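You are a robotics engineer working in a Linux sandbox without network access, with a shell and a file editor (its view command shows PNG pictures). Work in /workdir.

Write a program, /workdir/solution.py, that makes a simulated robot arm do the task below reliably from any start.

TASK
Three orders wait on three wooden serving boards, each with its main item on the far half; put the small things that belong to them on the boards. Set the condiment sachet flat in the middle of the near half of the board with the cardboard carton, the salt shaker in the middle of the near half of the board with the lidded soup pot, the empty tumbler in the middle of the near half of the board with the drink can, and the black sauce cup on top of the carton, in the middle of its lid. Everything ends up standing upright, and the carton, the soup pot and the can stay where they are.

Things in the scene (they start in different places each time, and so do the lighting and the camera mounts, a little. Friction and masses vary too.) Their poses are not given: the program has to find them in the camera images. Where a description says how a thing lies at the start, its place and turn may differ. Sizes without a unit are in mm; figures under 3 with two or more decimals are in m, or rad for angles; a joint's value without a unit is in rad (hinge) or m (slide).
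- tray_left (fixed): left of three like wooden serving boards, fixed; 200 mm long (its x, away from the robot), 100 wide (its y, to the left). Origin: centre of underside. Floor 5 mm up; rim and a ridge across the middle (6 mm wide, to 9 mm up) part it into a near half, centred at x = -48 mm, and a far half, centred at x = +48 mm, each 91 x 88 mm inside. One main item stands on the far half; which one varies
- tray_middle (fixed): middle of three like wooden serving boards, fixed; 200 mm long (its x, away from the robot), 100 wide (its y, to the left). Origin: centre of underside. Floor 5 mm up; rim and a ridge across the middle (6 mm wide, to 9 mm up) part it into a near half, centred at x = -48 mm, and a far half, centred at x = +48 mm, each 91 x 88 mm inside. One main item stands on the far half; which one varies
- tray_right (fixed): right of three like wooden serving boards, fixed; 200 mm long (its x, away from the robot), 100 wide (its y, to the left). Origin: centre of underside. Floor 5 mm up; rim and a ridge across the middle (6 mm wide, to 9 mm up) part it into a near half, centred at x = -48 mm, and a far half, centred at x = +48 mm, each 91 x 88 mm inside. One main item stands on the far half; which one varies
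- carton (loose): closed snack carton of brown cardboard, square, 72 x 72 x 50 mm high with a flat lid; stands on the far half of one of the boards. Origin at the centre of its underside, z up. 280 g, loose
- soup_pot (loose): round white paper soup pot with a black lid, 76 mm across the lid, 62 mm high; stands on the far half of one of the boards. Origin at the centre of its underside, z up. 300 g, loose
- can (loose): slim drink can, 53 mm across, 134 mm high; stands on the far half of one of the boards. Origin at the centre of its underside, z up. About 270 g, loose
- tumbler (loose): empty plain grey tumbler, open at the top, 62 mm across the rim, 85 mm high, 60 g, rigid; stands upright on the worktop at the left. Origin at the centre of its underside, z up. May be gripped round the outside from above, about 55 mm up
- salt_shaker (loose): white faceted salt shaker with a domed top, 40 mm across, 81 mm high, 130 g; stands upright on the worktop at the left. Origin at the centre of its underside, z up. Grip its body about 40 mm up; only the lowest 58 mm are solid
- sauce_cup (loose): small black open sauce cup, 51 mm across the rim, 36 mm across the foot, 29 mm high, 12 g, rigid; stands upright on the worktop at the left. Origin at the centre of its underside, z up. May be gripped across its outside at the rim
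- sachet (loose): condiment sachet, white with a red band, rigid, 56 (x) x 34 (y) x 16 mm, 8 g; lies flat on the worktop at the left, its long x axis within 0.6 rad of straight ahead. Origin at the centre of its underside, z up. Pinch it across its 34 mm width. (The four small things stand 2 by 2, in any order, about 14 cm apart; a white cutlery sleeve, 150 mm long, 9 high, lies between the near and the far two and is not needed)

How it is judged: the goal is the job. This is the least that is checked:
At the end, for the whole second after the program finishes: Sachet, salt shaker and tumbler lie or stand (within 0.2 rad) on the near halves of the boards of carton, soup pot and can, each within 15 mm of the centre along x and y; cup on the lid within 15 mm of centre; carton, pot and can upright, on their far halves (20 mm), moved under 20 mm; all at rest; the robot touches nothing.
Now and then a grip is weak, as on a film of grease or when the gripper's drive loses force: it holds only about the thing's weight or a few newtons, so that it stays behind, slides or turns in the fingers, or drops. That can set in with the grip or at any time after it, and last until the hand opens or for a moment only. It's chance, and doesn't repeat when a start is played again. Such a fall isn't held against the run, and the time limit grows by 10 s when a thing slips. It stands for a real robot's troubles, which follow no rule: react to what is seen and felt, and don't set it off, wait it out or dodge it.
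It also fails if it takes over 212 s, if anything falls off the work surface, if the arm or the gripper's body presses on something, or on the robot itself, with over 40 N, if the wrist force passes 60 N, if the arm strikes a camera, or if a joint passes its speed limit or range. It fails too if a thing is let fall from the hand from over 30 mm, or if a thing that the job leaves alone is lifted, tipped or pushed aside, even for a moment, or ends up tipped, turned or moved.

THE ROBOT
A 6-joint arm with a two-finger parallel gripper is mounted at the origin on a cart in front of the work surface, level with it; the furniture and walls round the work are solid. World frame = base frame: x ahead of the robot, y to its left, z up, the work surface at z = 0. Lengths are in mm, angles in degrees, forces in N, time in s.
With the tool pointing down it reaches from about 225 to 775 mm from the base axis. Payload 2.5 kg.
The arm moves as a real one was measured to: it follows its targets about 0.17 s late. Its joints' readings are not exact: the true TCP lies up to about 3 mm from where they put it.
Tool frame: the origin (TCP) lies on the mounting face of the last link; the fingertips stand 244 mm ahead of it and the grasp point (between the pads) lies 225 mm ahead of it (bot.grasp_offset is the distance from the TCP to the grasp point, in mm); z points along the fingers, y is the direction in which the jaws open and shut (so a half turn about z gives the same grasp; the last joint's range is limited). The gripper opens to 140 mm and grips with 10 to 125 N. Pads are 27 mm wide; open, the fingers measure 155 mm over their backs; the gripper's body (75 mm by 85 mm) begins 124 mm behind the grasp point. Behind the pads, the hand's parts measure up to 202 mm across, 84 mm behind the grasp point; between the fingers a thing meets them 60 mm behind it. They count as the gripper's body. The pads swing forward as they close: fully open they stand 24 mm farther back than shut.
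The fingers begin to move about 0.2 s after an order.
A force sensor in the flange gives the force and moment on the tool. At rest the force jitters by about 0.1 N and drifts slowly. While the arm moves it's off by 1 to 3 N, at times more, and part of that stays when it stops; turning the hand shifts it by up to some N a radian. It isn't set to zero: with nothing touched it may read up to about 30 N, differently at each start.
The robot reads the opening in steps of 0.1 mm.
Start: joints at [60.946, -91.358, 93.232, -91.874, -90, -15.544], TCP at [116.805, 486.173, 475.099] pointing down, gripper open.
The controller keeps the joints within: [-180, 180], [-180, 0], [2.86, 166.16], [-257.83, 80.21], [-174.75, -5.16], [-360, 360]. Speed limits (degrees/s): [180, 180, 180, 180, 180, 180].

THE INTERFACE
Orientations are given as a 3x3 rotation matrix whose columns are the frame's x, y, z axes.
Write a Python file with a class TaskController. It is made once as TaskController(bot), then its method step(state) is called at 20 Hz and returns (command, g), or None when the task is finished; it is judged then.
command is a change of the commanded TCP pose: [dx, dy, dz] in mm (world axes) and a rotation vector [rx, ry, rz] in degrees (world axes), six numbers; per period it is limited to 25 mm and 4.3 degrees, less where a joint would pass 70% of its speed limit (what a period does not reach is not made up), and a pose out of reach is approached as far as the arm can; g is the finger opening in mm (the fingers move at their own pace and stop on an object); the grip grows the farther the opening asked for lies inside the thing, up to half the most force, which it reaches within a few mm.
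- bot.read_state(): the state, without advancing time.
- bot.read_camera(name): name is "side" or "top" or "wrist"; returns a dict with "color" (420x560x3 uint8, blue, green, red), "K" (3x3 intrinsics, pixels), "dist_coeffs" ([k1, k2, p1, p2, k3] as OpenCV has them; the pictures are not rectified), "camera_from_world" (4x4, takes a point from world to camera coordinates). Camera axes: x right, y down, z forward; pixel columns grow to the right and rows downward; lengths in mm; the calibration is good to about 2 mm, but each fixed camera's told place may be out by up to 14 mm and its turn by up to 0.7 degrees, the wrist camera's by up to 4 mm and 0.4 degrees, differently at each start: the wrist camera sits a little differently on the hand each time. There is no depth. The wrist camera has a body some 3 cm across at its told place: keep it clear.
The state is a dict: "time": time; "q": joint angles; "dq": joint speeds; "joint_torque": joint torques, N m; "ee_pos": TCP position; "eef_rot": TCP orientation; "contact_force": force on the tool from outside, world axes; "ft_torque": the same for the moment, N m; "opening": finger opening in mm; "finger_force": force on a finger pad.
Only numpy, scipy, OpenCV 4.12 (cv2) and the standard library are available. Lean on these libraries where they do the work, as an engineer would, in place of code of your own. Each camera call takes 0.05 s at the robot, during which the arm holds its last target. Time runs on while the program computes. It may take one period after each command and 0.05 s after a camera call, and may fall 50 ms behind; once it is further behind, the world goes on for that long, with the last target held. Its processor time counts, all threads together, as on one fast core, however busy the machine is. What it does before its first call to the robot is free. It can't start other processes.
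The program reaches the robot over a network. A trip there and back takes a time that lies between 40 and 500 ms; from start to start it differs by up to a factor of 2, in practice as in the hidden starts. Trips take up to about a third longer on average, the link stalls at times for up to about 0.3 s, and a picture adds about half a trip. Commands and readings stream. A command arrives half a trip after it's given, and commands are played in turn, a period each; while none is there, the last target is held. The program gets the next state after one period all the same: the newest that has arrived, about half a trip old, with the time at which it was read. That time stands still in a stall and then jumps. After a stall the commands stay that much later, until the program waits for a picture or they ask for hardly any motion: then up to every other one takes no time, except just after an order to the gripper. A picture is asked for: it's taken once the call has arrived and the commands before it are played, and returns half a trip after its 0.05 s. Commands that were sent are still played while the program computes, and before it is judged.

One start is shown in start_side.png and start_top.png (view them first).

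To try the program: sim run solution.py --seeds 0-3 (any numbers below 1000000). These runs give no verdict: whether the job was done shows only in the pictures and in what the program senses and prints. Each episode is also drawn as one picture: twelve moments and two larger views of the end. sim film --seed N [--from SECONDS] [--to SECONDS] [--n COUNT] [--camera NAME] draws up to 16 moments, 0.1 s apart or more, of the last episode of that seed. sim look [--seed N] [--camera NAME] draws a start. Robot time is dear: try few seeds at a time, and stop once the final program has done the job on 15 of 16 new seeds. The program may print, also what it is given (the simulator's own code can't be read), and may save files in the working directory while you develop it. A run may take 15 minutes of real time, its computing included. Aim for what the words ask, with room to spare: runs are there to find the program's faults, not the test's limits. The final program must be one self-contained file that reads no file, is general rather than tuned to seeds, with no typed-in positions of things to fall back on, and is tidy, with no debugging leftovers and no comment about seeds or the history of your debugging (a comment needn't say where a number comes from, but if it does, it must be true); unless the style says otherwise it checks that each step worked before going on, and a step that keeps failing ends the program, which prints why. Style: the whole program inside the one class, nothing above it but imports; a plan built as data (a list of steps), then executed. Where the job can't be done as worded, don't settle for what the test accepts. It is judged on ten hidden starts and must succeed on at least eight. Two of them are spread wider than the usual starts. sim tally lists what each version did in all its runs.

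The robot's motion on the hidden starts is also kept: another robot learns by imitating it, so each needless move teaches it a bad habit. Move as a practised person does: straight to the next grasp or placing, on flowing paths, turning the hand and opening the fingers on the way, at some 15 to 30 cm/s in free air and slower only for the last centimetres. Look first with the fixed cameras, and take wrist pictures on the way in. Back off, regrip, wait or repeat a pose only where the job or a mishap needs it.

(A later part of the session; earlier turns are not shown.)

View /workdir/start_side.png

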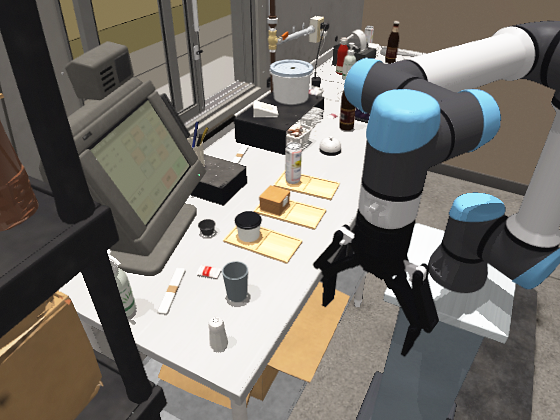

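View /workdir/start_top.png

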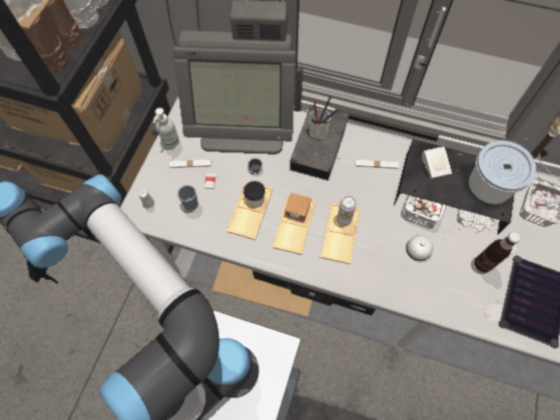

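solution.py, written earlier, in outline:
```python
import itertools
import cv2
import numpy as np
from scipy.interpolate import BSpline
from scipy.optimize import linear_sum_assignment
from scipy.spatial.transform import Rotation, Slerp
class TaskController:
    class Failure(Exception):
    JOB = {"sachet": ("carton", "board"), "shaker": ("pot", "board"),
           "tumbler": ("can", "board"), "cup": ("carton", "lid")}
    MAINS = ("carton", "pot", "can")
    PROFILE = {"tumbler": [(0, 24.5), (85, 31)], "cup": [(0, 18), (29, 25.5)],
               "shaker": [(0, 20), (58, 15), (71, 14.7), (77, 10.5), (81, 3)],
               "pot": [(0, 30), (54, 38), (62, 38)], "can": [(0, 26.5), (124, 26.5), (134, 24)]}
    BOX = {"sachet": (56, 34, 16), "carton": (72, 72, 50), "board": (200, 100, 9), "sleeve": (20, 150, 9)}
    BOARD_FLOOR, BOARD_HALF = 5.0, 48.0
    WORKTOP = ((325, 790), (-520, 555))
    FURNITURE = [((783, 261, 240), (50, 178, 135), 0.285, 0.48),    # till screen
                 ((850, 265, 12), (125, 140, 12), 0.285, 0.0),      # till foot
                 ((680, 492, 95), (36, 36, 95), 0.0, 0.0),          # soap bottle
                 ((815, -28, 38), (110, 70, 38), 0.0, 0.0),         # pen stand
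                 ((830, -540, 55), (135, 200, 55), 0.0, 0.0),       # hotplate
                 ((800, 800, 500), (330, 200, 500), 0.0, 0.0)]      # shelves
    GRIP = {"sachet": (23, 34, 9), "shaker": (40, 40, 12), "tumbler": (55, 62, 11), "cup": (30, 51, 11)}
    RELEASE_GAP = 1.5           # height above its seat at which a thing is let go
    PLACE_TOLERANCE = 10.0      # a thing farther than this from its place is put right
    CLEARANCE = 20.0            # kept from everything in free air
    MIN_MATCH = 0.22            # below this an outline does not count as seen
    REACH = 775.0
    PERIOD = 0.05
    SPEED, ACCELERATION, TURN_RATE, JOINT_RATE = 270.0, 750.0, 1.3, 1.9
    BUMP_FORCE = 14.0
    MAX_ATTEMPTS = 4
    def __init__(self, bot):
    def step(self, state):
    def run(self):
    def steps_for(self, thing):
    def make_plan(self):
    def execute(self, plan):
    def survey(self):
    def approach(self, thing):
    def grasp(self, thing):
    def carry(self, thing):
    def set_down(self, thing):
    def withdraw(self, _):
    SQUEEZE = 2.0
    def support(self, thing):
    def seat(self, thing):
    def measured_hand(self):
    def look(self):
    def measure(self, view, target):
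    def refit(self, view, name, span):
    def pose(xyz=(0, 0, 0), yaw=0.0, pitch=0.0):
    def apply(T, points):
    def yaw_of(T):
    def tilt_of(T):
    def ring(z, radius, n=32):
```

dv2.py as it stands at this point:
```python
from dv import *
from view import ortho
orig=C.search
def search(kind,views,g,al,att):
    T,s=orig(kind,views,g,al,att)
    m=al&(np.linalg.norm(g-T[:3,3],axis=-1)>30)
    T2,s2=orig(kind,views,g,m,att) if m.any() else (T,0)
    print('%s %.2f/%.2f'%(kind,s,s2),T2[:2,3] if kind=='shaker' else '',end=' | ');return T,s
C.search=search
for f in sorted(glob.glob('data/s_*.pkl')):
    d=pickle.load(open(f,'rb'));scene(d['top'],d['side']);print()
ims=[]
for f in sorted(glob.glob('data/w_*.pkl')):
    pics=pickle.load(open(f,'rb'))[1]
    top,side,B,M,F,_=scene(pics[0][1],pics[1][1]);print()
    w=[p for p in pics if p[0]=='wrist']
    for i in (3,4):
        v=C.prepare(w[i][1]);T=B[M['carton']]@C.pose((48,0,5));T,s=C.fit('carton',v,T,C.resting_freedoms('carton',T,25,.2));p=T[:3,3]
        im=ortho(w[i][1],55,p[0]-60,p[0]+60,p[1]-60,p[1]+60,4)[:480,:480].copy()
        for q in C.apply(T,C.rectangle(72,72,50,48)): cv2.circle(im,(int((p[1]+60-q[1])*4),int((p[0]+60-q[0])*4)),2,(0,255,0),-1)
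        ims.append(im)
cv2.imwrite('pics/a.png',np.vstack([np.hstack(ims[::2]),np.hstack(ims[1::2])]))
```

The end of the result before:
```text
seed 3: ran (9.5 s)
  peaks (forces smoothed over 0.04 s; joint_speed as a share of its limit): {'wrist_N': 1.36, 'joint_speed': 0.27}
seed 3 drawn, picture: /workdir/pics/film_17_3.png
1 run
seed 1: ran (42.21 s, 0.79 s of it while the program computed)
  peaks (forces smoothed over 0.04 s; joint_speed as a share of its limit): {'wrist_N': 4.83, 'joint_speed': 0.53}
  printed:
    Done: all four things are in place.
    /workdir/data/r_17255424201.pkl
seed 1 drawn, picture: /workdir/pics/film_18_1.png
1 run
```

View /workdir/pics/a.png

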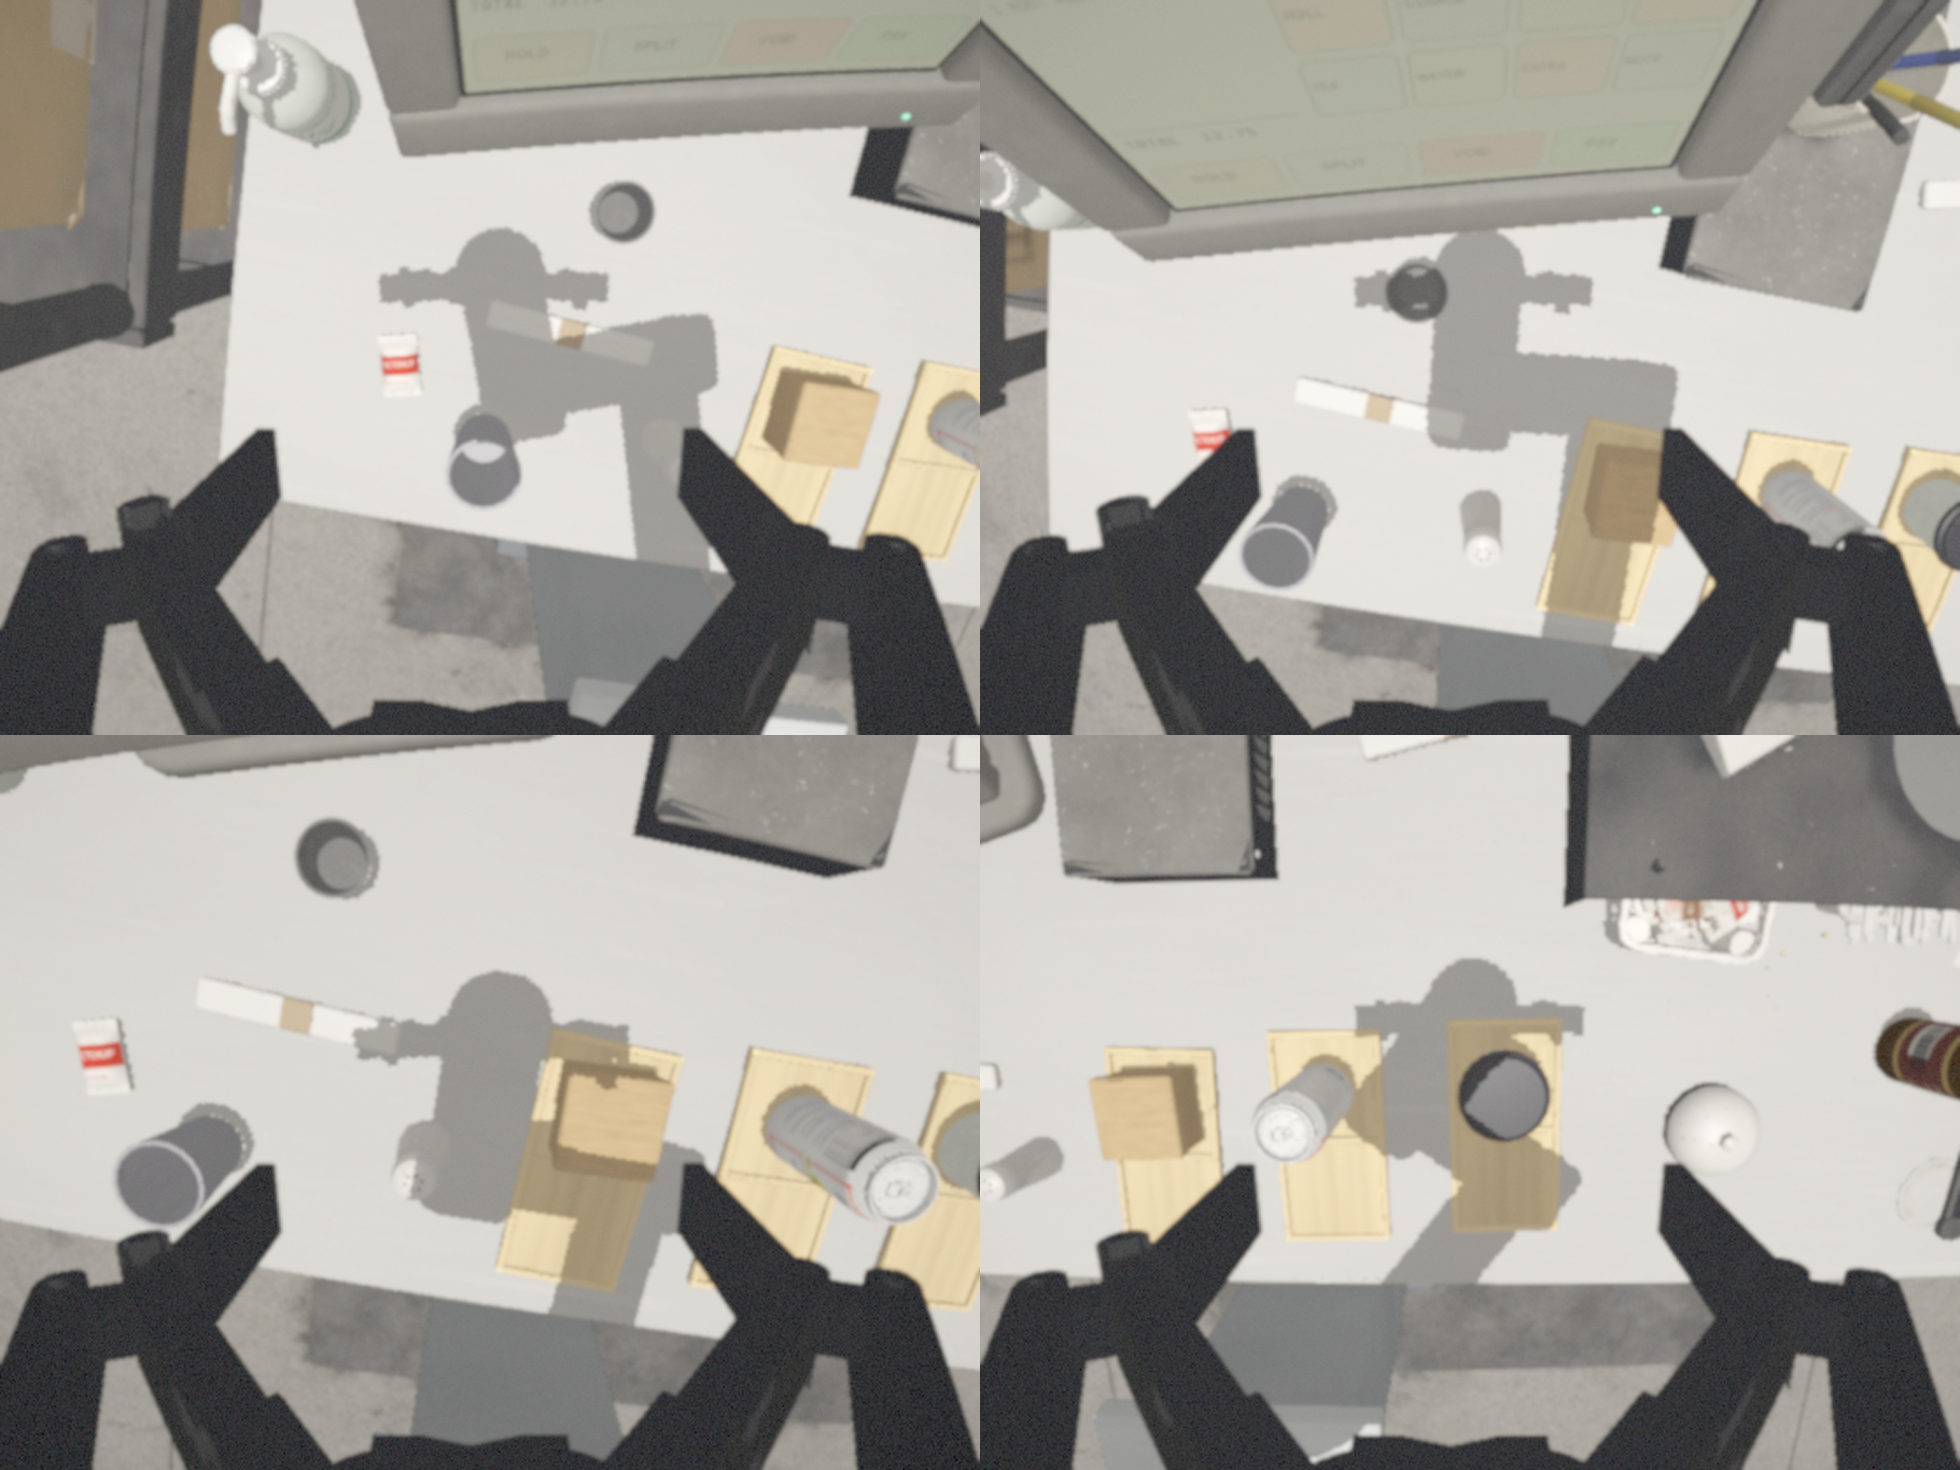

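```bash
cd /workdir; cat > v5.py <<'E'
import pickle,glob,cv2,numpy as np
np.set_printoptions(precision=1,suppress=True,linewidth=200)
p=[x[1] for x in pickle.load(open(glob.glob('/workdir/data/p_*')[0],'rb'))[1]]
def ray(i,uv):
    c=p[i];uv=(np.array(uv)+.5)/1.75-.5
    n=cv2.undistortPoints(np.array([[uv]],float),c['K'],np.array(c['dist_coeffs']))[0,0]
    W=np.linalg.inv(c['camera_from_world']);d=W[:3,:3]@np.r_[n,1];return W[:3,3],d/np.linalg.norm(d)
def tri(*rs):
    A=sum(np.eye(3)-np.outer(d,d) for o,d in rs);b=sum((np.eye(3)-np.outer(d,d))@o for o,d in rs)
    q=np.linalg.solve(A,b);return q,round(max(np.linalg.norm(np.cross(q-o,d)) for o,d in rs),1)
def on(r,z): return r[0]+r[1]*(z-r[0][2])/r[1][2]
for n,a,b in [('led',(906,117),(676,210)),('cornerL',(402,156),(170,261)),('cornerLup',(392,117),(135,233)),('scrLL',(464,93),(193,208)),('scrLR',(937,68),(690,165)),('box top',(897,198),(706,276)),('box bot',(851,195),(680,267))]: print(n,*tri(ray(0,a),ray(1,b)))
for z in (100,110,120): print(z,on(ray(1,(170,261)),z),on(ray(1,(740,210)),z),on(ray(0,(402,156)),z),on(ray(0,(865,128)),z))
print('box',tri(ray(2,(884,130)),ray(3,(272,138))),tri(ray(2,(658,86)),ray(3,(86,139))),on(ray(3,(297,143)),0))
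print('foot',on(ray(2,(185,40)),5),on(ray(2,(550,4)),5),on(ray(3,(62,70)),10))
print('bottle',on(ray(0,(317,105)),10),on(ray(0,(232,47)),185),on(ray(0,(228,130)),175))
print('bell',on(ray(3,(733,394)),20),on(ray(3,(685,394)),20),'basket',on(ray(3,(640,215)),55),on(ray(3,(790,226)),55),'plate',on(ray(3,(585,171)),0),on(ray(3,(604,163)),100),'beer',on(ray(3,(925,313)),10))
print('table',on(ray(3,(500,548)),0),on(ray(0,(243,200)),0),'shelf',on(ray(0,(170,330)),0))
E
python3 v5.py; cat > an.py <<'E'
import pickle,glob,cv2,numpy as np,sys
np.set_printoptions(precision=1,suppress=True,linewidth=200)
from solution import TaskController
C=TaskController(type('B',(),dict(grasp_offset=225.1))())
def load(k=-1):
    return pickle.load(open(k if isinstance(k,str) else sorted(glob.glob('data/r_*'))[k],'rb'))
def sheet(L,out='pics/a.png',sel=None,cols=4,s=1.0):
    ims=[]
    for i,p in enumerate(L['pics']):
        if sel is None and (p['name']!='wrist' or i<3): continue
        if sel is not None and i not in sel: continue
        v=C.prepare(p['shot']);im=cv2.resize((255*(v['image']/255.)**.8).astype(np.uint8),None,fx=s,fy=s,interpolation=cv2.INTER_CUBIC)
        for j,k,T0,T,sc in L['fits']:
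            if j!=i: continue
            if k in C.PROFILE: T=C.facing(v,T[None])[0]
            for pts,*_ in C.features(k,v,T):
                for u in C.project(v,C.apply(T,pts)): cv2.circle(im,tuple(np.round((u+.5)*s-.5).astype(int).tolist()),1,(0,255,0) if sc>.22 else (0,0,255),-1)
            cv2.putText(im,'%.2f'%sc,(C.project(v,T[:3,3])*s).astype(int).tolist(),0,.45,(255,0,0),1)
        cv2.putText(im,'%d %s t=%.1f'%(i,p['stage'],p['state']['time']),(5,15),0,.5,(0,0,255),1);ims.append(im)
    while len(ims)%cols: ims.append(ims[0]*0)
    cv2.imwrite(out,np.vstack([np.hstack(ims[i:i+cols]) for i in range(0,len(ims),cols)]))
def trace(L,t0=0,t1=1e9,every=3):
    for st,H,g,stage,cpu in L['steps'][::every]:
        if t0<=st['time']<=t1: print('%.2f'%st['time'],stage,st['ee_pos'],'cmdz %.1f g %.1f open %.1f ff %.1f'%(H[2,3],g,st['opening'],st['finger_force']),st['contact_force'])
if __name__=='__main__':
    L=load(sys.argv[1] if len(sys.argv)>1 else -1);sheet(L)
    for p in L['pics']: print(p['stage'],'%.2f open %.1f ff %.1f'%(p['state']['time'],p['state']['opening'],p['state']['finger_force']),p['state']['ee_pos']-p['hand'][:3,3],p['state']['contact_force'])
E
python3 an.py; python3 -c "
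from an import *
trace(load(),4,12,2)"
```

View /workdir/pics/a.png

View /workdir/pics/film_18_1.png

```text
led [734.  101.4 136.5] 1.0
cornerL [648.4 415.4 123.2] 0.1
cornerLup [667.1 419.2 159.5] 0.3
scrLL [686.8 379.7 169.4] 1.4
scrLR [757.8 107.4 164. ] 1.0
box top [695.1  46.5  65.7] 1.7
box bot [697.3  48.7   4.9] 0.6
100 [644.7 427.1 100. ] [745.1  48.2 100. ] [649.8 418.8 100. ] [729.5 105.7 100. ]
110 [646.3 422.1 110. ] [744.3  52.2 110. ] [649.1 417.3 110. ] [727.1 111.3 110. ]
120 [647.9 417.  120. ] [743.5  56.1 120. ] [648.5 415.8 120. ] [724.6 116.9 120. ]
box (array([698.7, -91.2,  74.8]), np.float64(0.5)) (array([698.6,  50.1,  74.8]), np.float64(3.9)) [703.6 -86.9   0. ]
foot [687.3 359.6   5. ] [748.8 117.2   5. ] [767.  107.8  10. ]
bottle [683.6 507.2  10. ] [685.9 506.5 185. ] [642.8 508.5 175. ]
bell [ 489.3 -467.3   20. ] [ 489.4 -423.6   20. ] basket [ 644.  -365.6   55. ] [ 637.2 -485.3   55. ] plate [ 680. -330.    0.] [ 678.8 -328.   100. ] beer [ 562.4 -643.6   10. ]
table [ 324.4 -260.     0. ] [597.3 564.5   0. ] shelf [471.2 622.    0. ]
None 0.26 open 140.0 ff 0.0 [0. 0. 0.] [ 0.6 -5.2 -2.4]
None 0.59 open 140.0 ff 0.0 [0. 0. 0.] [ 0.6 -5.4 -2.4]
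None 1.02 open 140.0 ff 0.0 [0. 0. 0.] [ 0.8 -5.2 -2.3]
('approach', 'shaker') 4.13 open 64.0 ff 0.0 [-2.1  1.1 -0. ] [ 1.   1.4 -2.6]
('grasp', 'shaker') 6.03 open 38.0 ff 0.1 [-0.  0.  0.] [ 0.3  1.3 -1.7]
('carry', 'shaker') 9.48 open 38.0 ff 0.0 [0.7 0.6 2.7] [ 0.9  1.2 -2.7]
('set_down', 'shaker') 10.89 open 64.0 ff 0.0 [-0. -0.  0.] [ 1.   1.5 -2.1]
('approach', 'sachet') 14.24 open 52.0 ff 0.0 [ 0.4 -1.1  2.5] [ 1.6  0.8 -1.8]
('grasp', 'sachet') 15.96 open 32.8 ff 21.1 [0.  0.  0.3] [0.4 0.3 1.9]
('carry', 'sachet') 18.66 open 32.8 ff 20.9 [-1.4  2.4 -0. ] [ 1.   0.9 -2.5]
('set_down', 'sachet') 20.06 open 52.0 ff 0.0 [-0. -0.  0.] [ 0.2  1.3 -2.1]
('approach', 'cup') 22.90 open 73.0 ff 0.0 [-1.7 -2.5 -0. ] [ 1.3  1.7 -2. ]
('grasp', 'cup') 24.55 open 49.3 ff 6.3 [0.  0.  0.2] [-0.1  1.2  0.8]
('carry', 'cup') 27.64 open 49.3 ff 6.3 [2.  1.7 0. ] [ 1.3  1.  -3. ]
('set_down', 'cup') 29.09 open 73.0 ff 0.0 [-0. -0.  0.] [ 1.1  1.3 -2.3]
('approach', 'tumbler') 32.76 open 84.0 ff 0.0 [ 0.1 -1.6  2. ] [-0.1  1.5 -1.7]
('grasp', 'tumbler') 34.62 open 61.1 ff 30.9 [ 0.  -0.   0.4] [-0.2  0.3  3. ]
('carry', 'tumbler') 37.48 open 61.1 ff 31.0 [ 0.4  2.7 -0.1] [ 1.3  0.8 -2.6]
('set_down', 'tumbler') 38.87 open 84.0 ff 0.0 [-0.  0.  0.] [ 1.   1.3 -2. ]
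('withdraw', None) 40.07 open 84.0 ff 0.0 [ 0.1 -0.1 -2.9] [ 0.9  0.6 -2.3]
('end',) 40.42 open 84.0 ff 0.0 [-0.   0.  -0.1] [ 0.6  1.3 -2.4]
('end',) 40.77 open 84.0 ff 0.0 [-0.  0. -0.] [ 0.8  1.4 -2.3]
4.23 ('grasp', 'shaker') [580.7 250.  385.1] cmdz 382.2 g 64.0 open 64.0 ff 0.0 [ 0.7  1.1 -2.6]
4.33 ('grasp', 'shaker') [581.2 249.8 385.1] cmdz 373.2 g 64.0 open 64.0 ff 0.0 [ 0.3  1.5 -2.5]
4.43 ('grasp', 'shaker') [581.3 249.7 385.1] cmdz 356.5 g 64.0 open 64.0 ff 0.0 [ 0.2  1.6 -2.4]
4.53 ('grasp', 'shaker') [581.8 249.4 384.4] cmdz 332.4 g 64.0 open 64.0 ff 0.0 [ 0.2  1.7 -2.1]
4.62 ('grasp', 'shaker') [583.5 248.3 381.3] cmdz 308.5 g 64.0 open 64.0 ff 0.0 [ 0.9  1.4 -1.3]
4.72 ('grasp', 'shaker') [587.  246.  372.7] cmdz 291.4 g 64.0 open 64.0 ff 0.0 [ 0.9  1.3 -0.7]
4.83 ('grasp', 'shaker') [590.3 243.8 357.2] cmdz 280.2 g 64.0 open 64.0 ff 0.0 [ 1.   1.7 -1.6]
4.92 ('grasp', 'shaker') [591.9 242.8 335.8] cmdz 272.9 g 64.0 open 64.0 ff 0.0 [ 0.3  1.4 -3. ]
5.03 ('grasp', 'shaker') [592.5 242.4 312.4] cmdz 268.2 g 64.0 open 64.0 ff 0.0 [ 0.1  0.9 -2. ]
5.12 ('grasp', 'shaker') [592.5 242.3 296.5] cmdz 265.9 g 64.0 open 64.0 ff 0.0 [ 1.2  0.9 -2.2]
5.23 ('grasp', 'shaker') [592.4 242.2 283.3] cmdz 265.1 g 38.0 open 64.0 ff 0.0 [ 1.   2.7 -3. ]
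5.33 ('grasp', 'shaker') [592.3 242.2 275. ] cmdz 265.1 g 38.0 open 64.0 ff 0.0 [ 0.   1.3 -2.5]
5.42 ('grasp', 'shaker') [592.3 242.2 270.2] cmdz 265.1 g 38.0 open 64.0 ff 0.0 [ 0.6  1.  -2.8]
5.53 ('grasp', 'shaker') [592.3 242.2 267. ] cmdz 265.1 g 38.0 open 64.0 ff 0.0 [ 0.9  1.2 -2. ]
5.63 ('grasp', 'shaker') [592.3 242.2 265.6] cmdz 265.1 g 38.0 open 64.0 ff 0.0 [ 0.6  1.6 -2.1]
6.08 ('carry', 'shaker') [592.3 242.2 265.1] cmdz 268.8 g 38.0 open 38.0 ff 0.1 [ 0.4  1.4 -1.7]
6.17 ('carry', 'shaker') [592.3 242.2 265.1] cmdz 280.1 g 38.0 open 38.0 ff 0.1 [ 0.2  1.5 -1.8]
6.29 ('carry', 'shaker') [592.3 242.2 265.1] cmdz 298.8 g 38.0 open 38.0 ff 0.1 [ 0.4  1.6 -1.9]
6.38 ('carry', 'shaker') [592.3 242.2 265.9] cmdz 323.0 g 38.0 open 38.0 ff 0.0 [ 0.1  1.5 -3. ]
6.48 ('carry', 'shaker') [592.3 242.2 270.5] cmdz 339.3 g 38.0 open 38.0 ff 0.0 [ 0.9  1.1 -3.8]
6.59 ('carry', 'shaker') [592.4 242.2 281.7] cmdz 347.5 g 38.0 open 38.0 ff 0.0 [ 0.3  1.4 -3.9]
6.68 ('carry', 'shaker') [592.9 241.3 297.5] cmdz 350.5 g 38.0 open 38.0 ff 0.0 [-1.   0.7 -3.3]
6.78 ('carry', 'shaker') [595.1 236.6 317.7] cmdz 351.3 g 38.0 open 38.0 ff 0.0 [-1.   3.  -2.6]
6.88 ('carry', 'shaker') [599.3 225.9 333.9] cmdz 351.6 g 38.0 open 38.0 ff 0.0 [ 0.9  2.7 -2.1]
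6.98 ('carry', 'shaker') [604.7 207.4 343.7] cmdz 351.6 g 38.0 open 38.0 ff 0.0 [ 0.4  2.  -1.9]
7.08 ('carry', 'shaker') [608.6 183.6 348.3] cmdz 351.6 g 38.0 open 38.0 ff 0.0 [ 0.6  2.2 -1.6]
7.19 ('carry', 'shaker') [610.2 155.4 350.5] cmdz 351.6 g 38.0 open 38.0 ff 0.0 [ 0.3  2.4 -2.9]
7.29 ('carry', 'shaker') [609.4 128.8 351.3] cmdz 351.6 g 38.0 open 38.0 ff 0.0 [ 0.9 -0.2 -2.8]
7.38 ('carry', 'shaker') [607.3 104.2 351.5] cmdz 351.6 g 38.0 open 38.0 ff 0.0 [-0.3  1.  -2.2]
7.49 ('carry', 'shaker') [603.6  75.3 351.6] cmdz 351.6 g 38.0 open 38.0 ff 0.0 [ 1.1  1.  -1.2]
7.59 ('carry', 'shaker') [599.2  48.7 351.6] cmdz 351.6 g 38.0 open 38.0 ff 0.0 [ 0.2  1.4 -3. ]
7.69 ('carry', 'shaker') [594.1  22.2 351.7] cmdz 351.6 g 38.0 open 38.0 ff 0.0 [ 0.4  0.3 -2.2]
7.79 ('carry', 'shaker') [588.6  -4.2 351.6] cmdz 351.6 g 38.0 open 38.0 ff 0.0 [-0.4  0.4 -0.8]
7.88 ('carry', 'shaker') [583.1 -28.3 351.6] cmdz 351.6 g 38.0 open 38.0 ff 0.0 [ 0.9  2.  -2.9]
7.99 ('carry', 'shaker') [576.2 -56.7 351.6] cmdz 351.6 g 38.0 open 38.0 ff 0.0 [ 0.1  2.1 -0.7]
8.08 ('carry', 'shaker') [570.  -80.6 351.6] cmdz 351.6 g 38.0 open 38.0 ff 0.0 [ 0.1  1.9 -1.9]
8.18 ('carry', 'shaker') [ 562.9 -106.6  351.6] cmdz 351.6 g 38.0 open 38.0 ff 0.0 [ 0.8  1.5 -2.9]
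8.28 ('carry', 'shaker') [ 555.4 -132.4  351.6] cmdz 351.6 g 38.0 open 38.0 ff 0.0 [-0.3  2.2 -1.5]
8.38 ('carry', 'shaker') [ 547.4 -158.2  351.6] cmdz 351.6 g 38.0 open 38.0 ff 0.0 [ 0.4  1.4 -1. ]
8.49 ('carry', 'shaker') [ 538.1 -185.9  351.6] cmdz 351.3 g 38.0 open 38.0 ff 0.0 [ 1.6  2.  -3.4]
8.58 ('carry', 'shaker') [ 529.8 -209.1  351.6] cmdz 350.2 g 38.0 open 38.0 ff 0.0 [ 1.1  2.6 -3. ]
8.69 ('carry', 'shaker') [ 519.  -236.3  351.6] cmdz 347.0 g 38.0 open 38.0 ff 0.0 [ 0.7  1.3 -3.5]
8.79 ('carry', 'shaker') [ 508.  -260.9  351.5] cmdz 339.1 g 38.0 open 38.0 ff 0.0 [ 1.8  1.2 -2.8]
8.88 ('carry', 'shaker') [ 496.8 -283.   351.1] cmdz 326.2 g 38.0 open 38.0 ff 0.0 [ 0.8  0.3 -2.7]
8.99 ('carry', 'shaker') [ 482.3 -308.2  349.7] cmdz 315.8 g 38.0 open 38.0 ff 0.0 [ 0.9  0.7 -2.4]
9.08 ('carry', 'shaker') [ 468.9 -328.1  346.4] cmdz 311.6 g 38.0 open 38.0 ff 0.0 [ 1.2 -0.  -2. ]
9.54 ('set_down', 'shaker') [ 440.6 -361.5  313. ] cmdz 309.3 g 38.0 open 38.0 ff 0.0 [ 0.9  1.5 -2.3]
9.64 ('set_down', 'shaker') [ 440.3 -361.7  312. ] cmdz 300.5 g 38.0 open 38.0 ff 0.0 [ 0.9  1.3 -2. ]
9.73 ('set_down', 'shaker') [ 440.3 -361.8  311.7] cmdz 288.6 g 38.0 open 38.0 ff 0.0 [ 1.   1.5 -1.7]
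9.84 ('set_down', 'shaker') [ 440.6 -362.4  311.1] cmdz 280.8 g 38.0 open 38.0 ff 0.0 [ 0.7  1.5 -1.3]
9.94 ('set_down', 'shaker') [ 441.8 -364.7  307.8] cmdz 275.7 g 38.0 open 38.0 ff 0.0 [ 0.5  1.3 -1.8]
10.03 ('set_down', 'shaker') [ 442.9 -366.8  300.6] cmdz 272.3 g 38.0 open 38.0 ff 0.0 [ 1.2  0.9 -2. ]
10.13 ('set_down', 'shaker') [ 443.4 -367.9  291. ] cmdz 271.6 g 64.0 open 38.0 ff 0.0 [ 1.4  0.9 -1.9]
10.24 ('set_down', 'shaker') [ 443.6 -368.2  282.6] cmdz 271.6 g 64.0 open 38.0 ff 0.0 [ 0.9  1.1 -1.8]
10.34 ('set_down', 'shaker') [ 443.6 -368.3  277.1] cmdz 271.6 g 64.0 open 38.0 ff 0.0 [ 1.4  0.7 -2.2]
10.44 ('set_down', 'shaker') [ 443.6 -368.4  273.6] cmdz 271.6 g 64.0 open 38.0 ff 0.0 [ 0.9  1.2 -1.7]
10.53 ('approach', 'sachet') [ 443.7 -368.4  272.3] cmdz 273.6 g 64.0 open 38.0 ff 0.0 [ 1.1  1.4 -2.3]
10.98 ('approach', 'sachet') [ 443.7 -368.4  271.6] cmdz 279.9 g 64.0 open 64.0 ff 0.0 [ 1.1  1.4 -2. ]
11.10 ('approach', 'sachet') [ 443.7 -368.4  271.6] cmdz 294.6 g 64.0 open 64.0 ff 0.0 [ 1.1  1.4 -1.9]
11.19 ('approach', 'sachet') [ 443.6 -368.3  271.9] cmdz 316.6 g 64.0 open 64.0 ff 0.0 [ 0.9  1.5 -2.2]
11.29 ('approach', 'sachet') [ 443.6 -368.3  274.3] cmdz 339.4 g 64.0 open 64.0 ff 0.0 [ 0.9  1.3 -3. ]
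11.39 ('approach', 'sachet') [ 443.7 -368.4  281.6] cmdz 354.4 g 64.0 open 64.0 ff 0.0 [ 1.4  0.9 -4.2]
11.50 ('approach', 'sachet') [ 443.8 -368.5  297.1] cmdz 362.0 g 52.0 open 64.0 ff 0.0 [ 0.5  0.9 -3.9]
11.60 ('approach', 'sachet') [ 443.9 -368.7  317.2] cmdz 365.2 g 52.0 open 64.0 ff 0.0 [-0.7  1.4 -2.8]
11.69 ('approach', 'sachet') [ 444.4 -368.3  335.3] cmdz 366.2 g 52.0 open 64.0 ff 0.0 [-0.4  0.8 -2.9]
11.79 ('approach', 'sachet') [ 447.9 -365.4  350.1] cmdz 366.5 g 52.0 open 64.0 ff 0.0 [ 0.3  0.8 -1.6]
11.90 ('approach', 'sachet') [ 457.6 -357.   359.4] cmdz 366.6 g 52.0 open 53.2 ff 0.0 [-0.3  0.8 -0.5]
12.00 ('approach', 'sachet') [ 471.2 -343.3  363.6] cmdz 366.6 g 52.0 open 52.0 ff 0.0 [ 1.9 -1.  -2.9]
```

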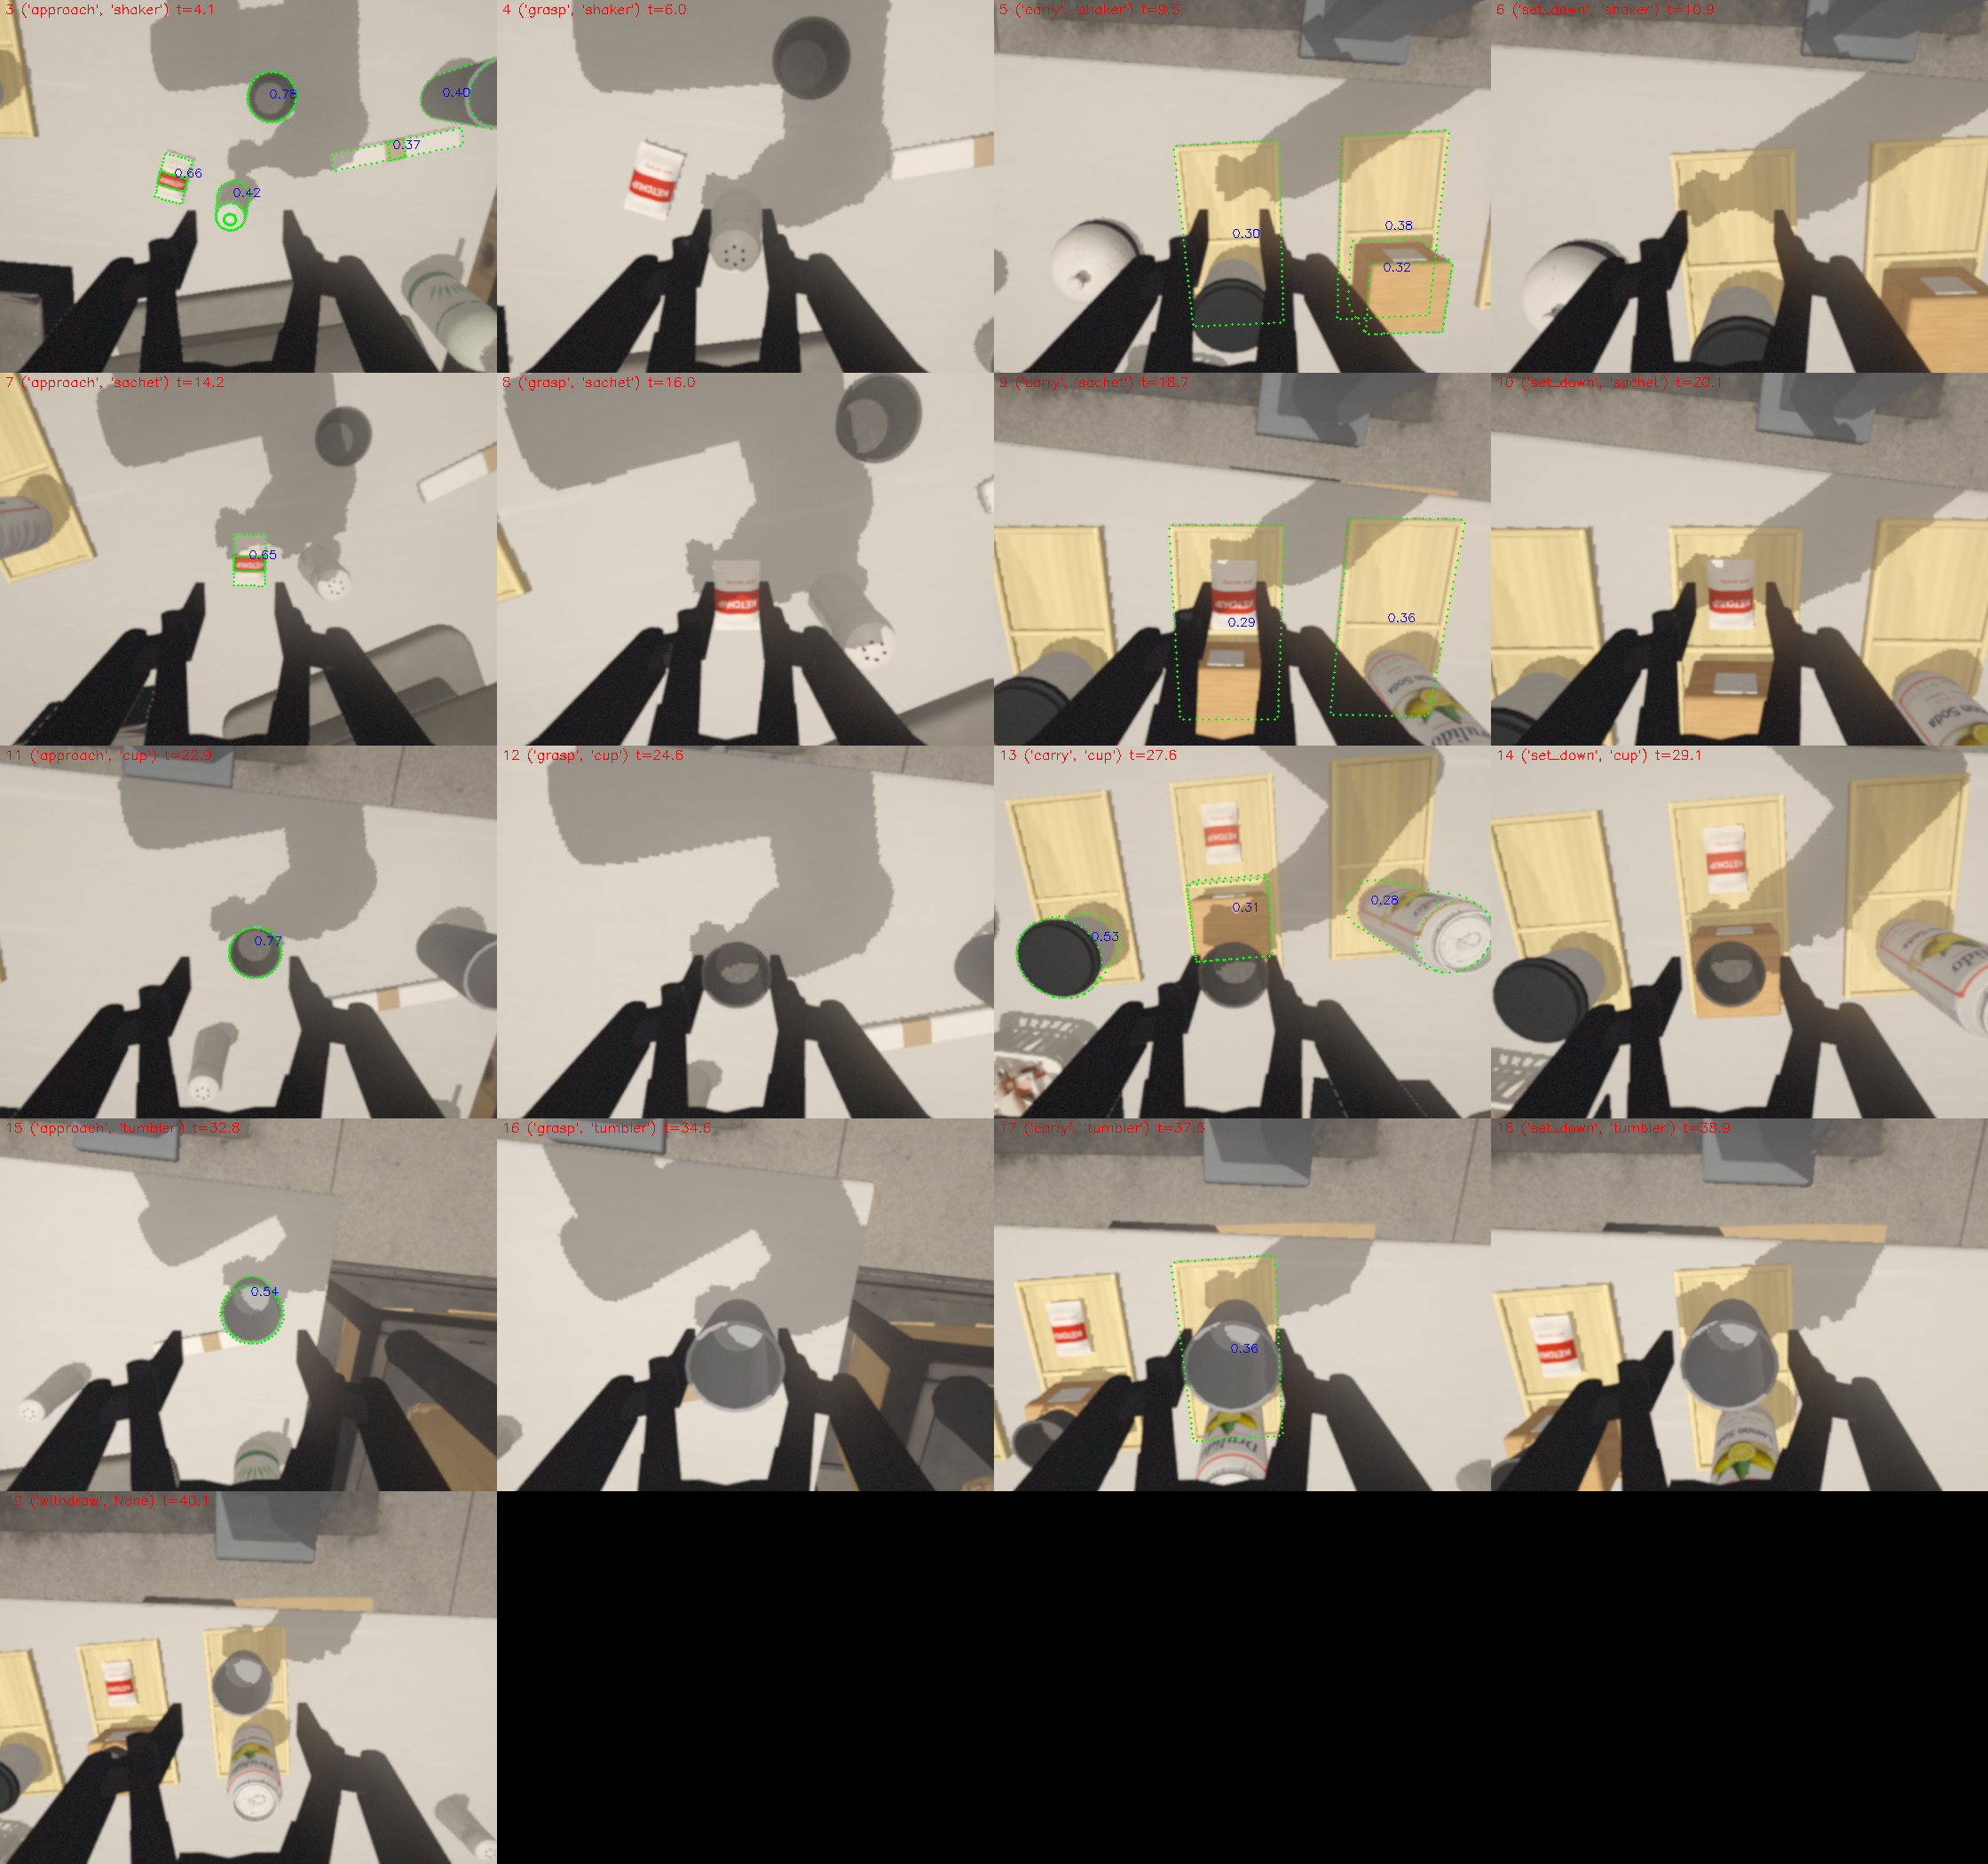

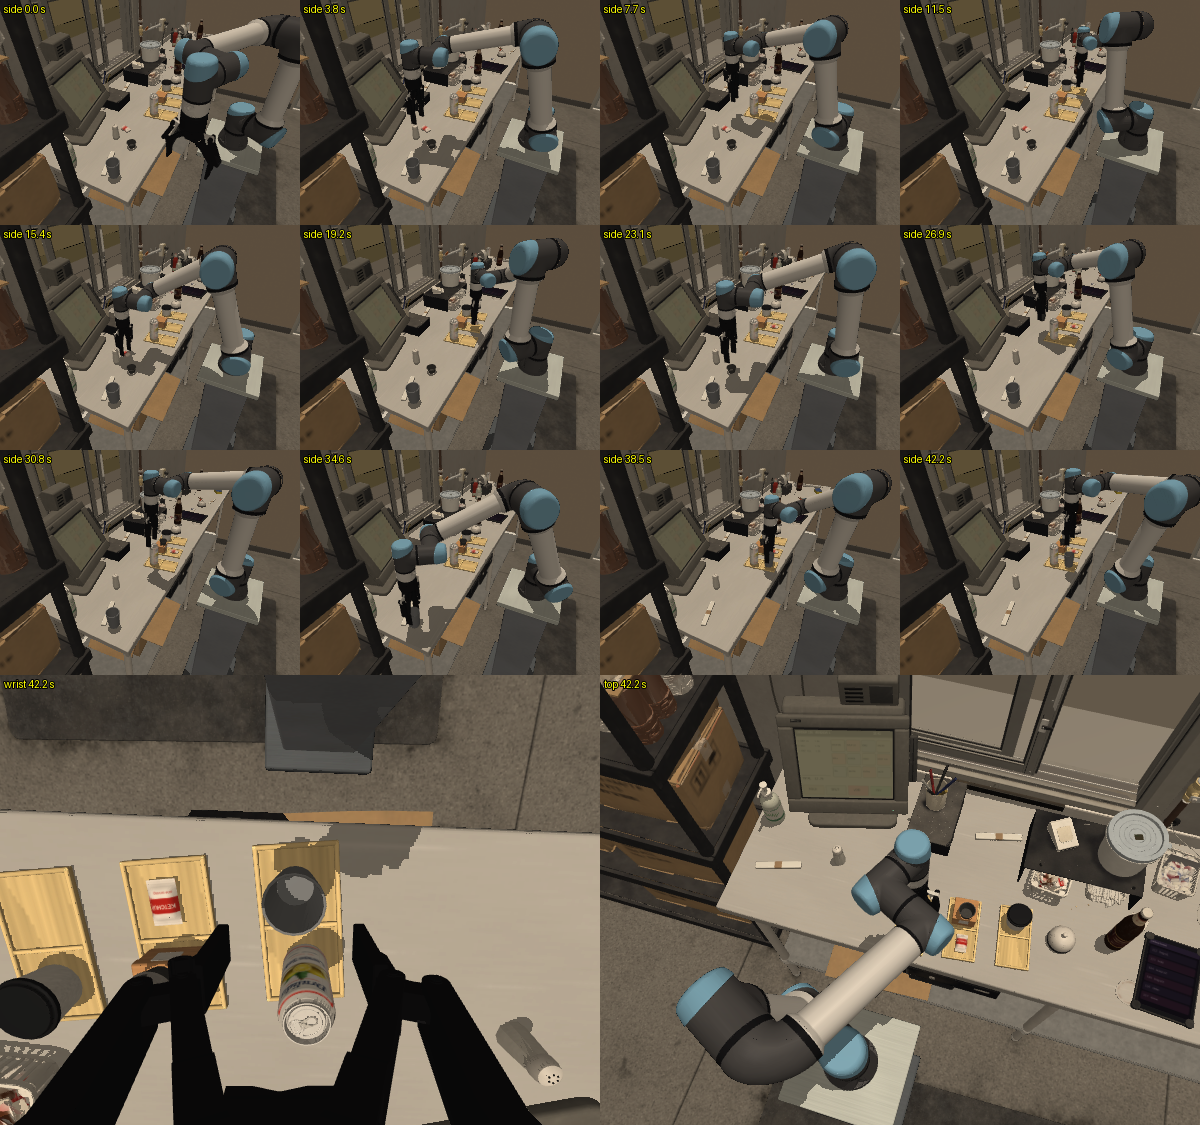

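```bash
cd /workdir; cat > t1.py <<'E'
from an import *
import time
L=load();C.mount=L['mount']
def look(p):
    C.bot.read_camera=lambda n:p['shot'];C.bot.read_state=lambda:p['state'];return C.look()
F=C.features
for name,fe in [('old',None),('red',lambda o:[(o,'red','higher',1.)]),('mix',lambda o:[(o,'red','higher',1.),(o,'yellow','higher',.5),(C.rectangle(72,72,50,48),'light','edge',.4)]),('mix2',lambda o:[(o,'red','higher',1.),(C.rectangle(71,71,50,48),'red','higher',.5),(C.rectangle(72,72,50,48),'light','edge',.3)])]:
    C.features=lambda k,v,T:(fe(F(k,v,T)[1][0]) if fe and k=='carton' else F(k,v,T))
    o=[]
    for i in (5,9,10,13,14,17):
        p=L['pics'][i];v=look(p);T=L['pics'][6]['scene']['carton']
        if p['held']: v=C.hidden(v,[C.apply(v['hand']@p['held'][1],C.solid(p['held'][0]))],4)
        X,s=C.fit('carton',v,T,C.resting_freedoms('carton',T,20,.2));o.append('%s %.2f'%((X-T)[:2,3],s))
    print(name,*o)
C.features=F
for i in (4,8,12,16):
    th,g=L['pics'][i+1]['held']
    for j in (i,i+1,i+2):
        v=look(L['pics'][j]);t=time.process_time()
        piv=v['hand']@C.pose((0,0,225))
        T,s=C.fit(th,v,v['hand']@g,[(0,6,2),(1,6,2),(2,8,4)],piv)
        a=np.linalg.inv(v['hand'])@T
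        T,s2=C.fit(th,v,T,[(0,6,2),(2,8,4),(4,.2,.1)],piv);b=np.linalg.inv(v['hand'])@T
        print(th,j,a[:3,3]-g[:3,3],'%.2f'%s,b[:3,3]-g[:3,3],'tilt %.1f %.2f'%(np.degrees(C.tilt_of(T)),s2),'%.3f'%(time.process_time()-t))
v=look(L['pics'][13]);m=v['maps']['red'];v2=look(L['pics'][5])
cv2.imwrite('pics/a.png',np.vstack([np.hstack([np.clip(x['maps'][n]*k,0,255) for n,k in (('red',700),('yellow',300))]) for x in (v,v2)]).astype(np.uint8))
E
OMP_NUM_THREADS=1 python3 t1.py
```

View /workdir/pics/a.png

```text
old [0. 0.] 0.32 [-3.1 -8.1] 0.23 [  0.  -17.5] 0.11 [-15.3   0. ] 0.31 [-2.2  1.2] 0.45 [0.  2.5] 0.11
red [3.1 0.3] 0.30 [ 2.8 -7.5] 0.19 [2.8 3.1] 0.13 [5.  1.9] 0.24 [-1.9  1.6] 0.38 [1.9 1.6] 0.18
mix [2.8 0.3] 0.28 [-2.5 -7.8] 0.20 [2.5 3.4] 0.11 [-15.3   0. ] 0.24 [-2.2  1.2] 0.41 [1.9 1.6] 0.14
mix2 [-1.6  0. ] 0.25 [-3.1 -7.5] 0.19 [-4.7  4.4] 0.08 [-15.3   0. ] 0.24 [-2.2  1.2] 0.44 [1.9 1.6] 0.11
shaker 4 [ 1.  -3.  -2.5] 0.35 [ 1.2 -3.  -1. ] tilt 0.7 0.35 0.019
shaker 5 [ 5.  -1.8  7. ] 0.18 [ 2.3 -1.8  8.6] tilt 1.4 0.19 0.016
shaker 6 [  5.5   5.  -11. ] 0.17 [19.   5.  -5.3] tilt 16.5 0.21 0.023
sachet 8 [  3.8  -4.5 -11.5] 0.42 [  3.8  -4.5 -11.5] tilt 0.0 0.42 0.019
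sachet 9 [  3.7  -4.5 -11.5] 0.42 [ 2.  -4.5 -9.7] tilt 5.0 0.43 0.017
sachet 10 [-0.2 -3.5  0. ] 0.56 [-2.8 -3.5  1. ] tilt 11.5 0.58 0.016
cup 12 [-1.  -3.5  3. ] 0.53 [-2.1 -3.5  4. ] tilt 1.5 0.53 0.017
cup 13 [-1.  -3.5  3. ] 0.51 [-2.7 -3.5  4.9] tilt 2.1 0.52 0.019
cup 14 [-0.2 -3.5  3. ] 0.79 [-0.2 -3.5  3. ] tilt 0.0 0.80 0.019
tumbler 16 [-1.  -3.5  1.5] 0.43 [-1.  -3.5  1.5] tilt 0.0 0.43 0.019
tumbler 17 [-1.2 -3.5  2. ] 0.41 [-1.2 -3.5  2. ] tilt 0.0 0.41 0.018
tumbler 18 [-0.8 -3.3  3. ] 0.57 [-0.8 -3.3  3. ] tilt 0.0 0.57 0.018
```

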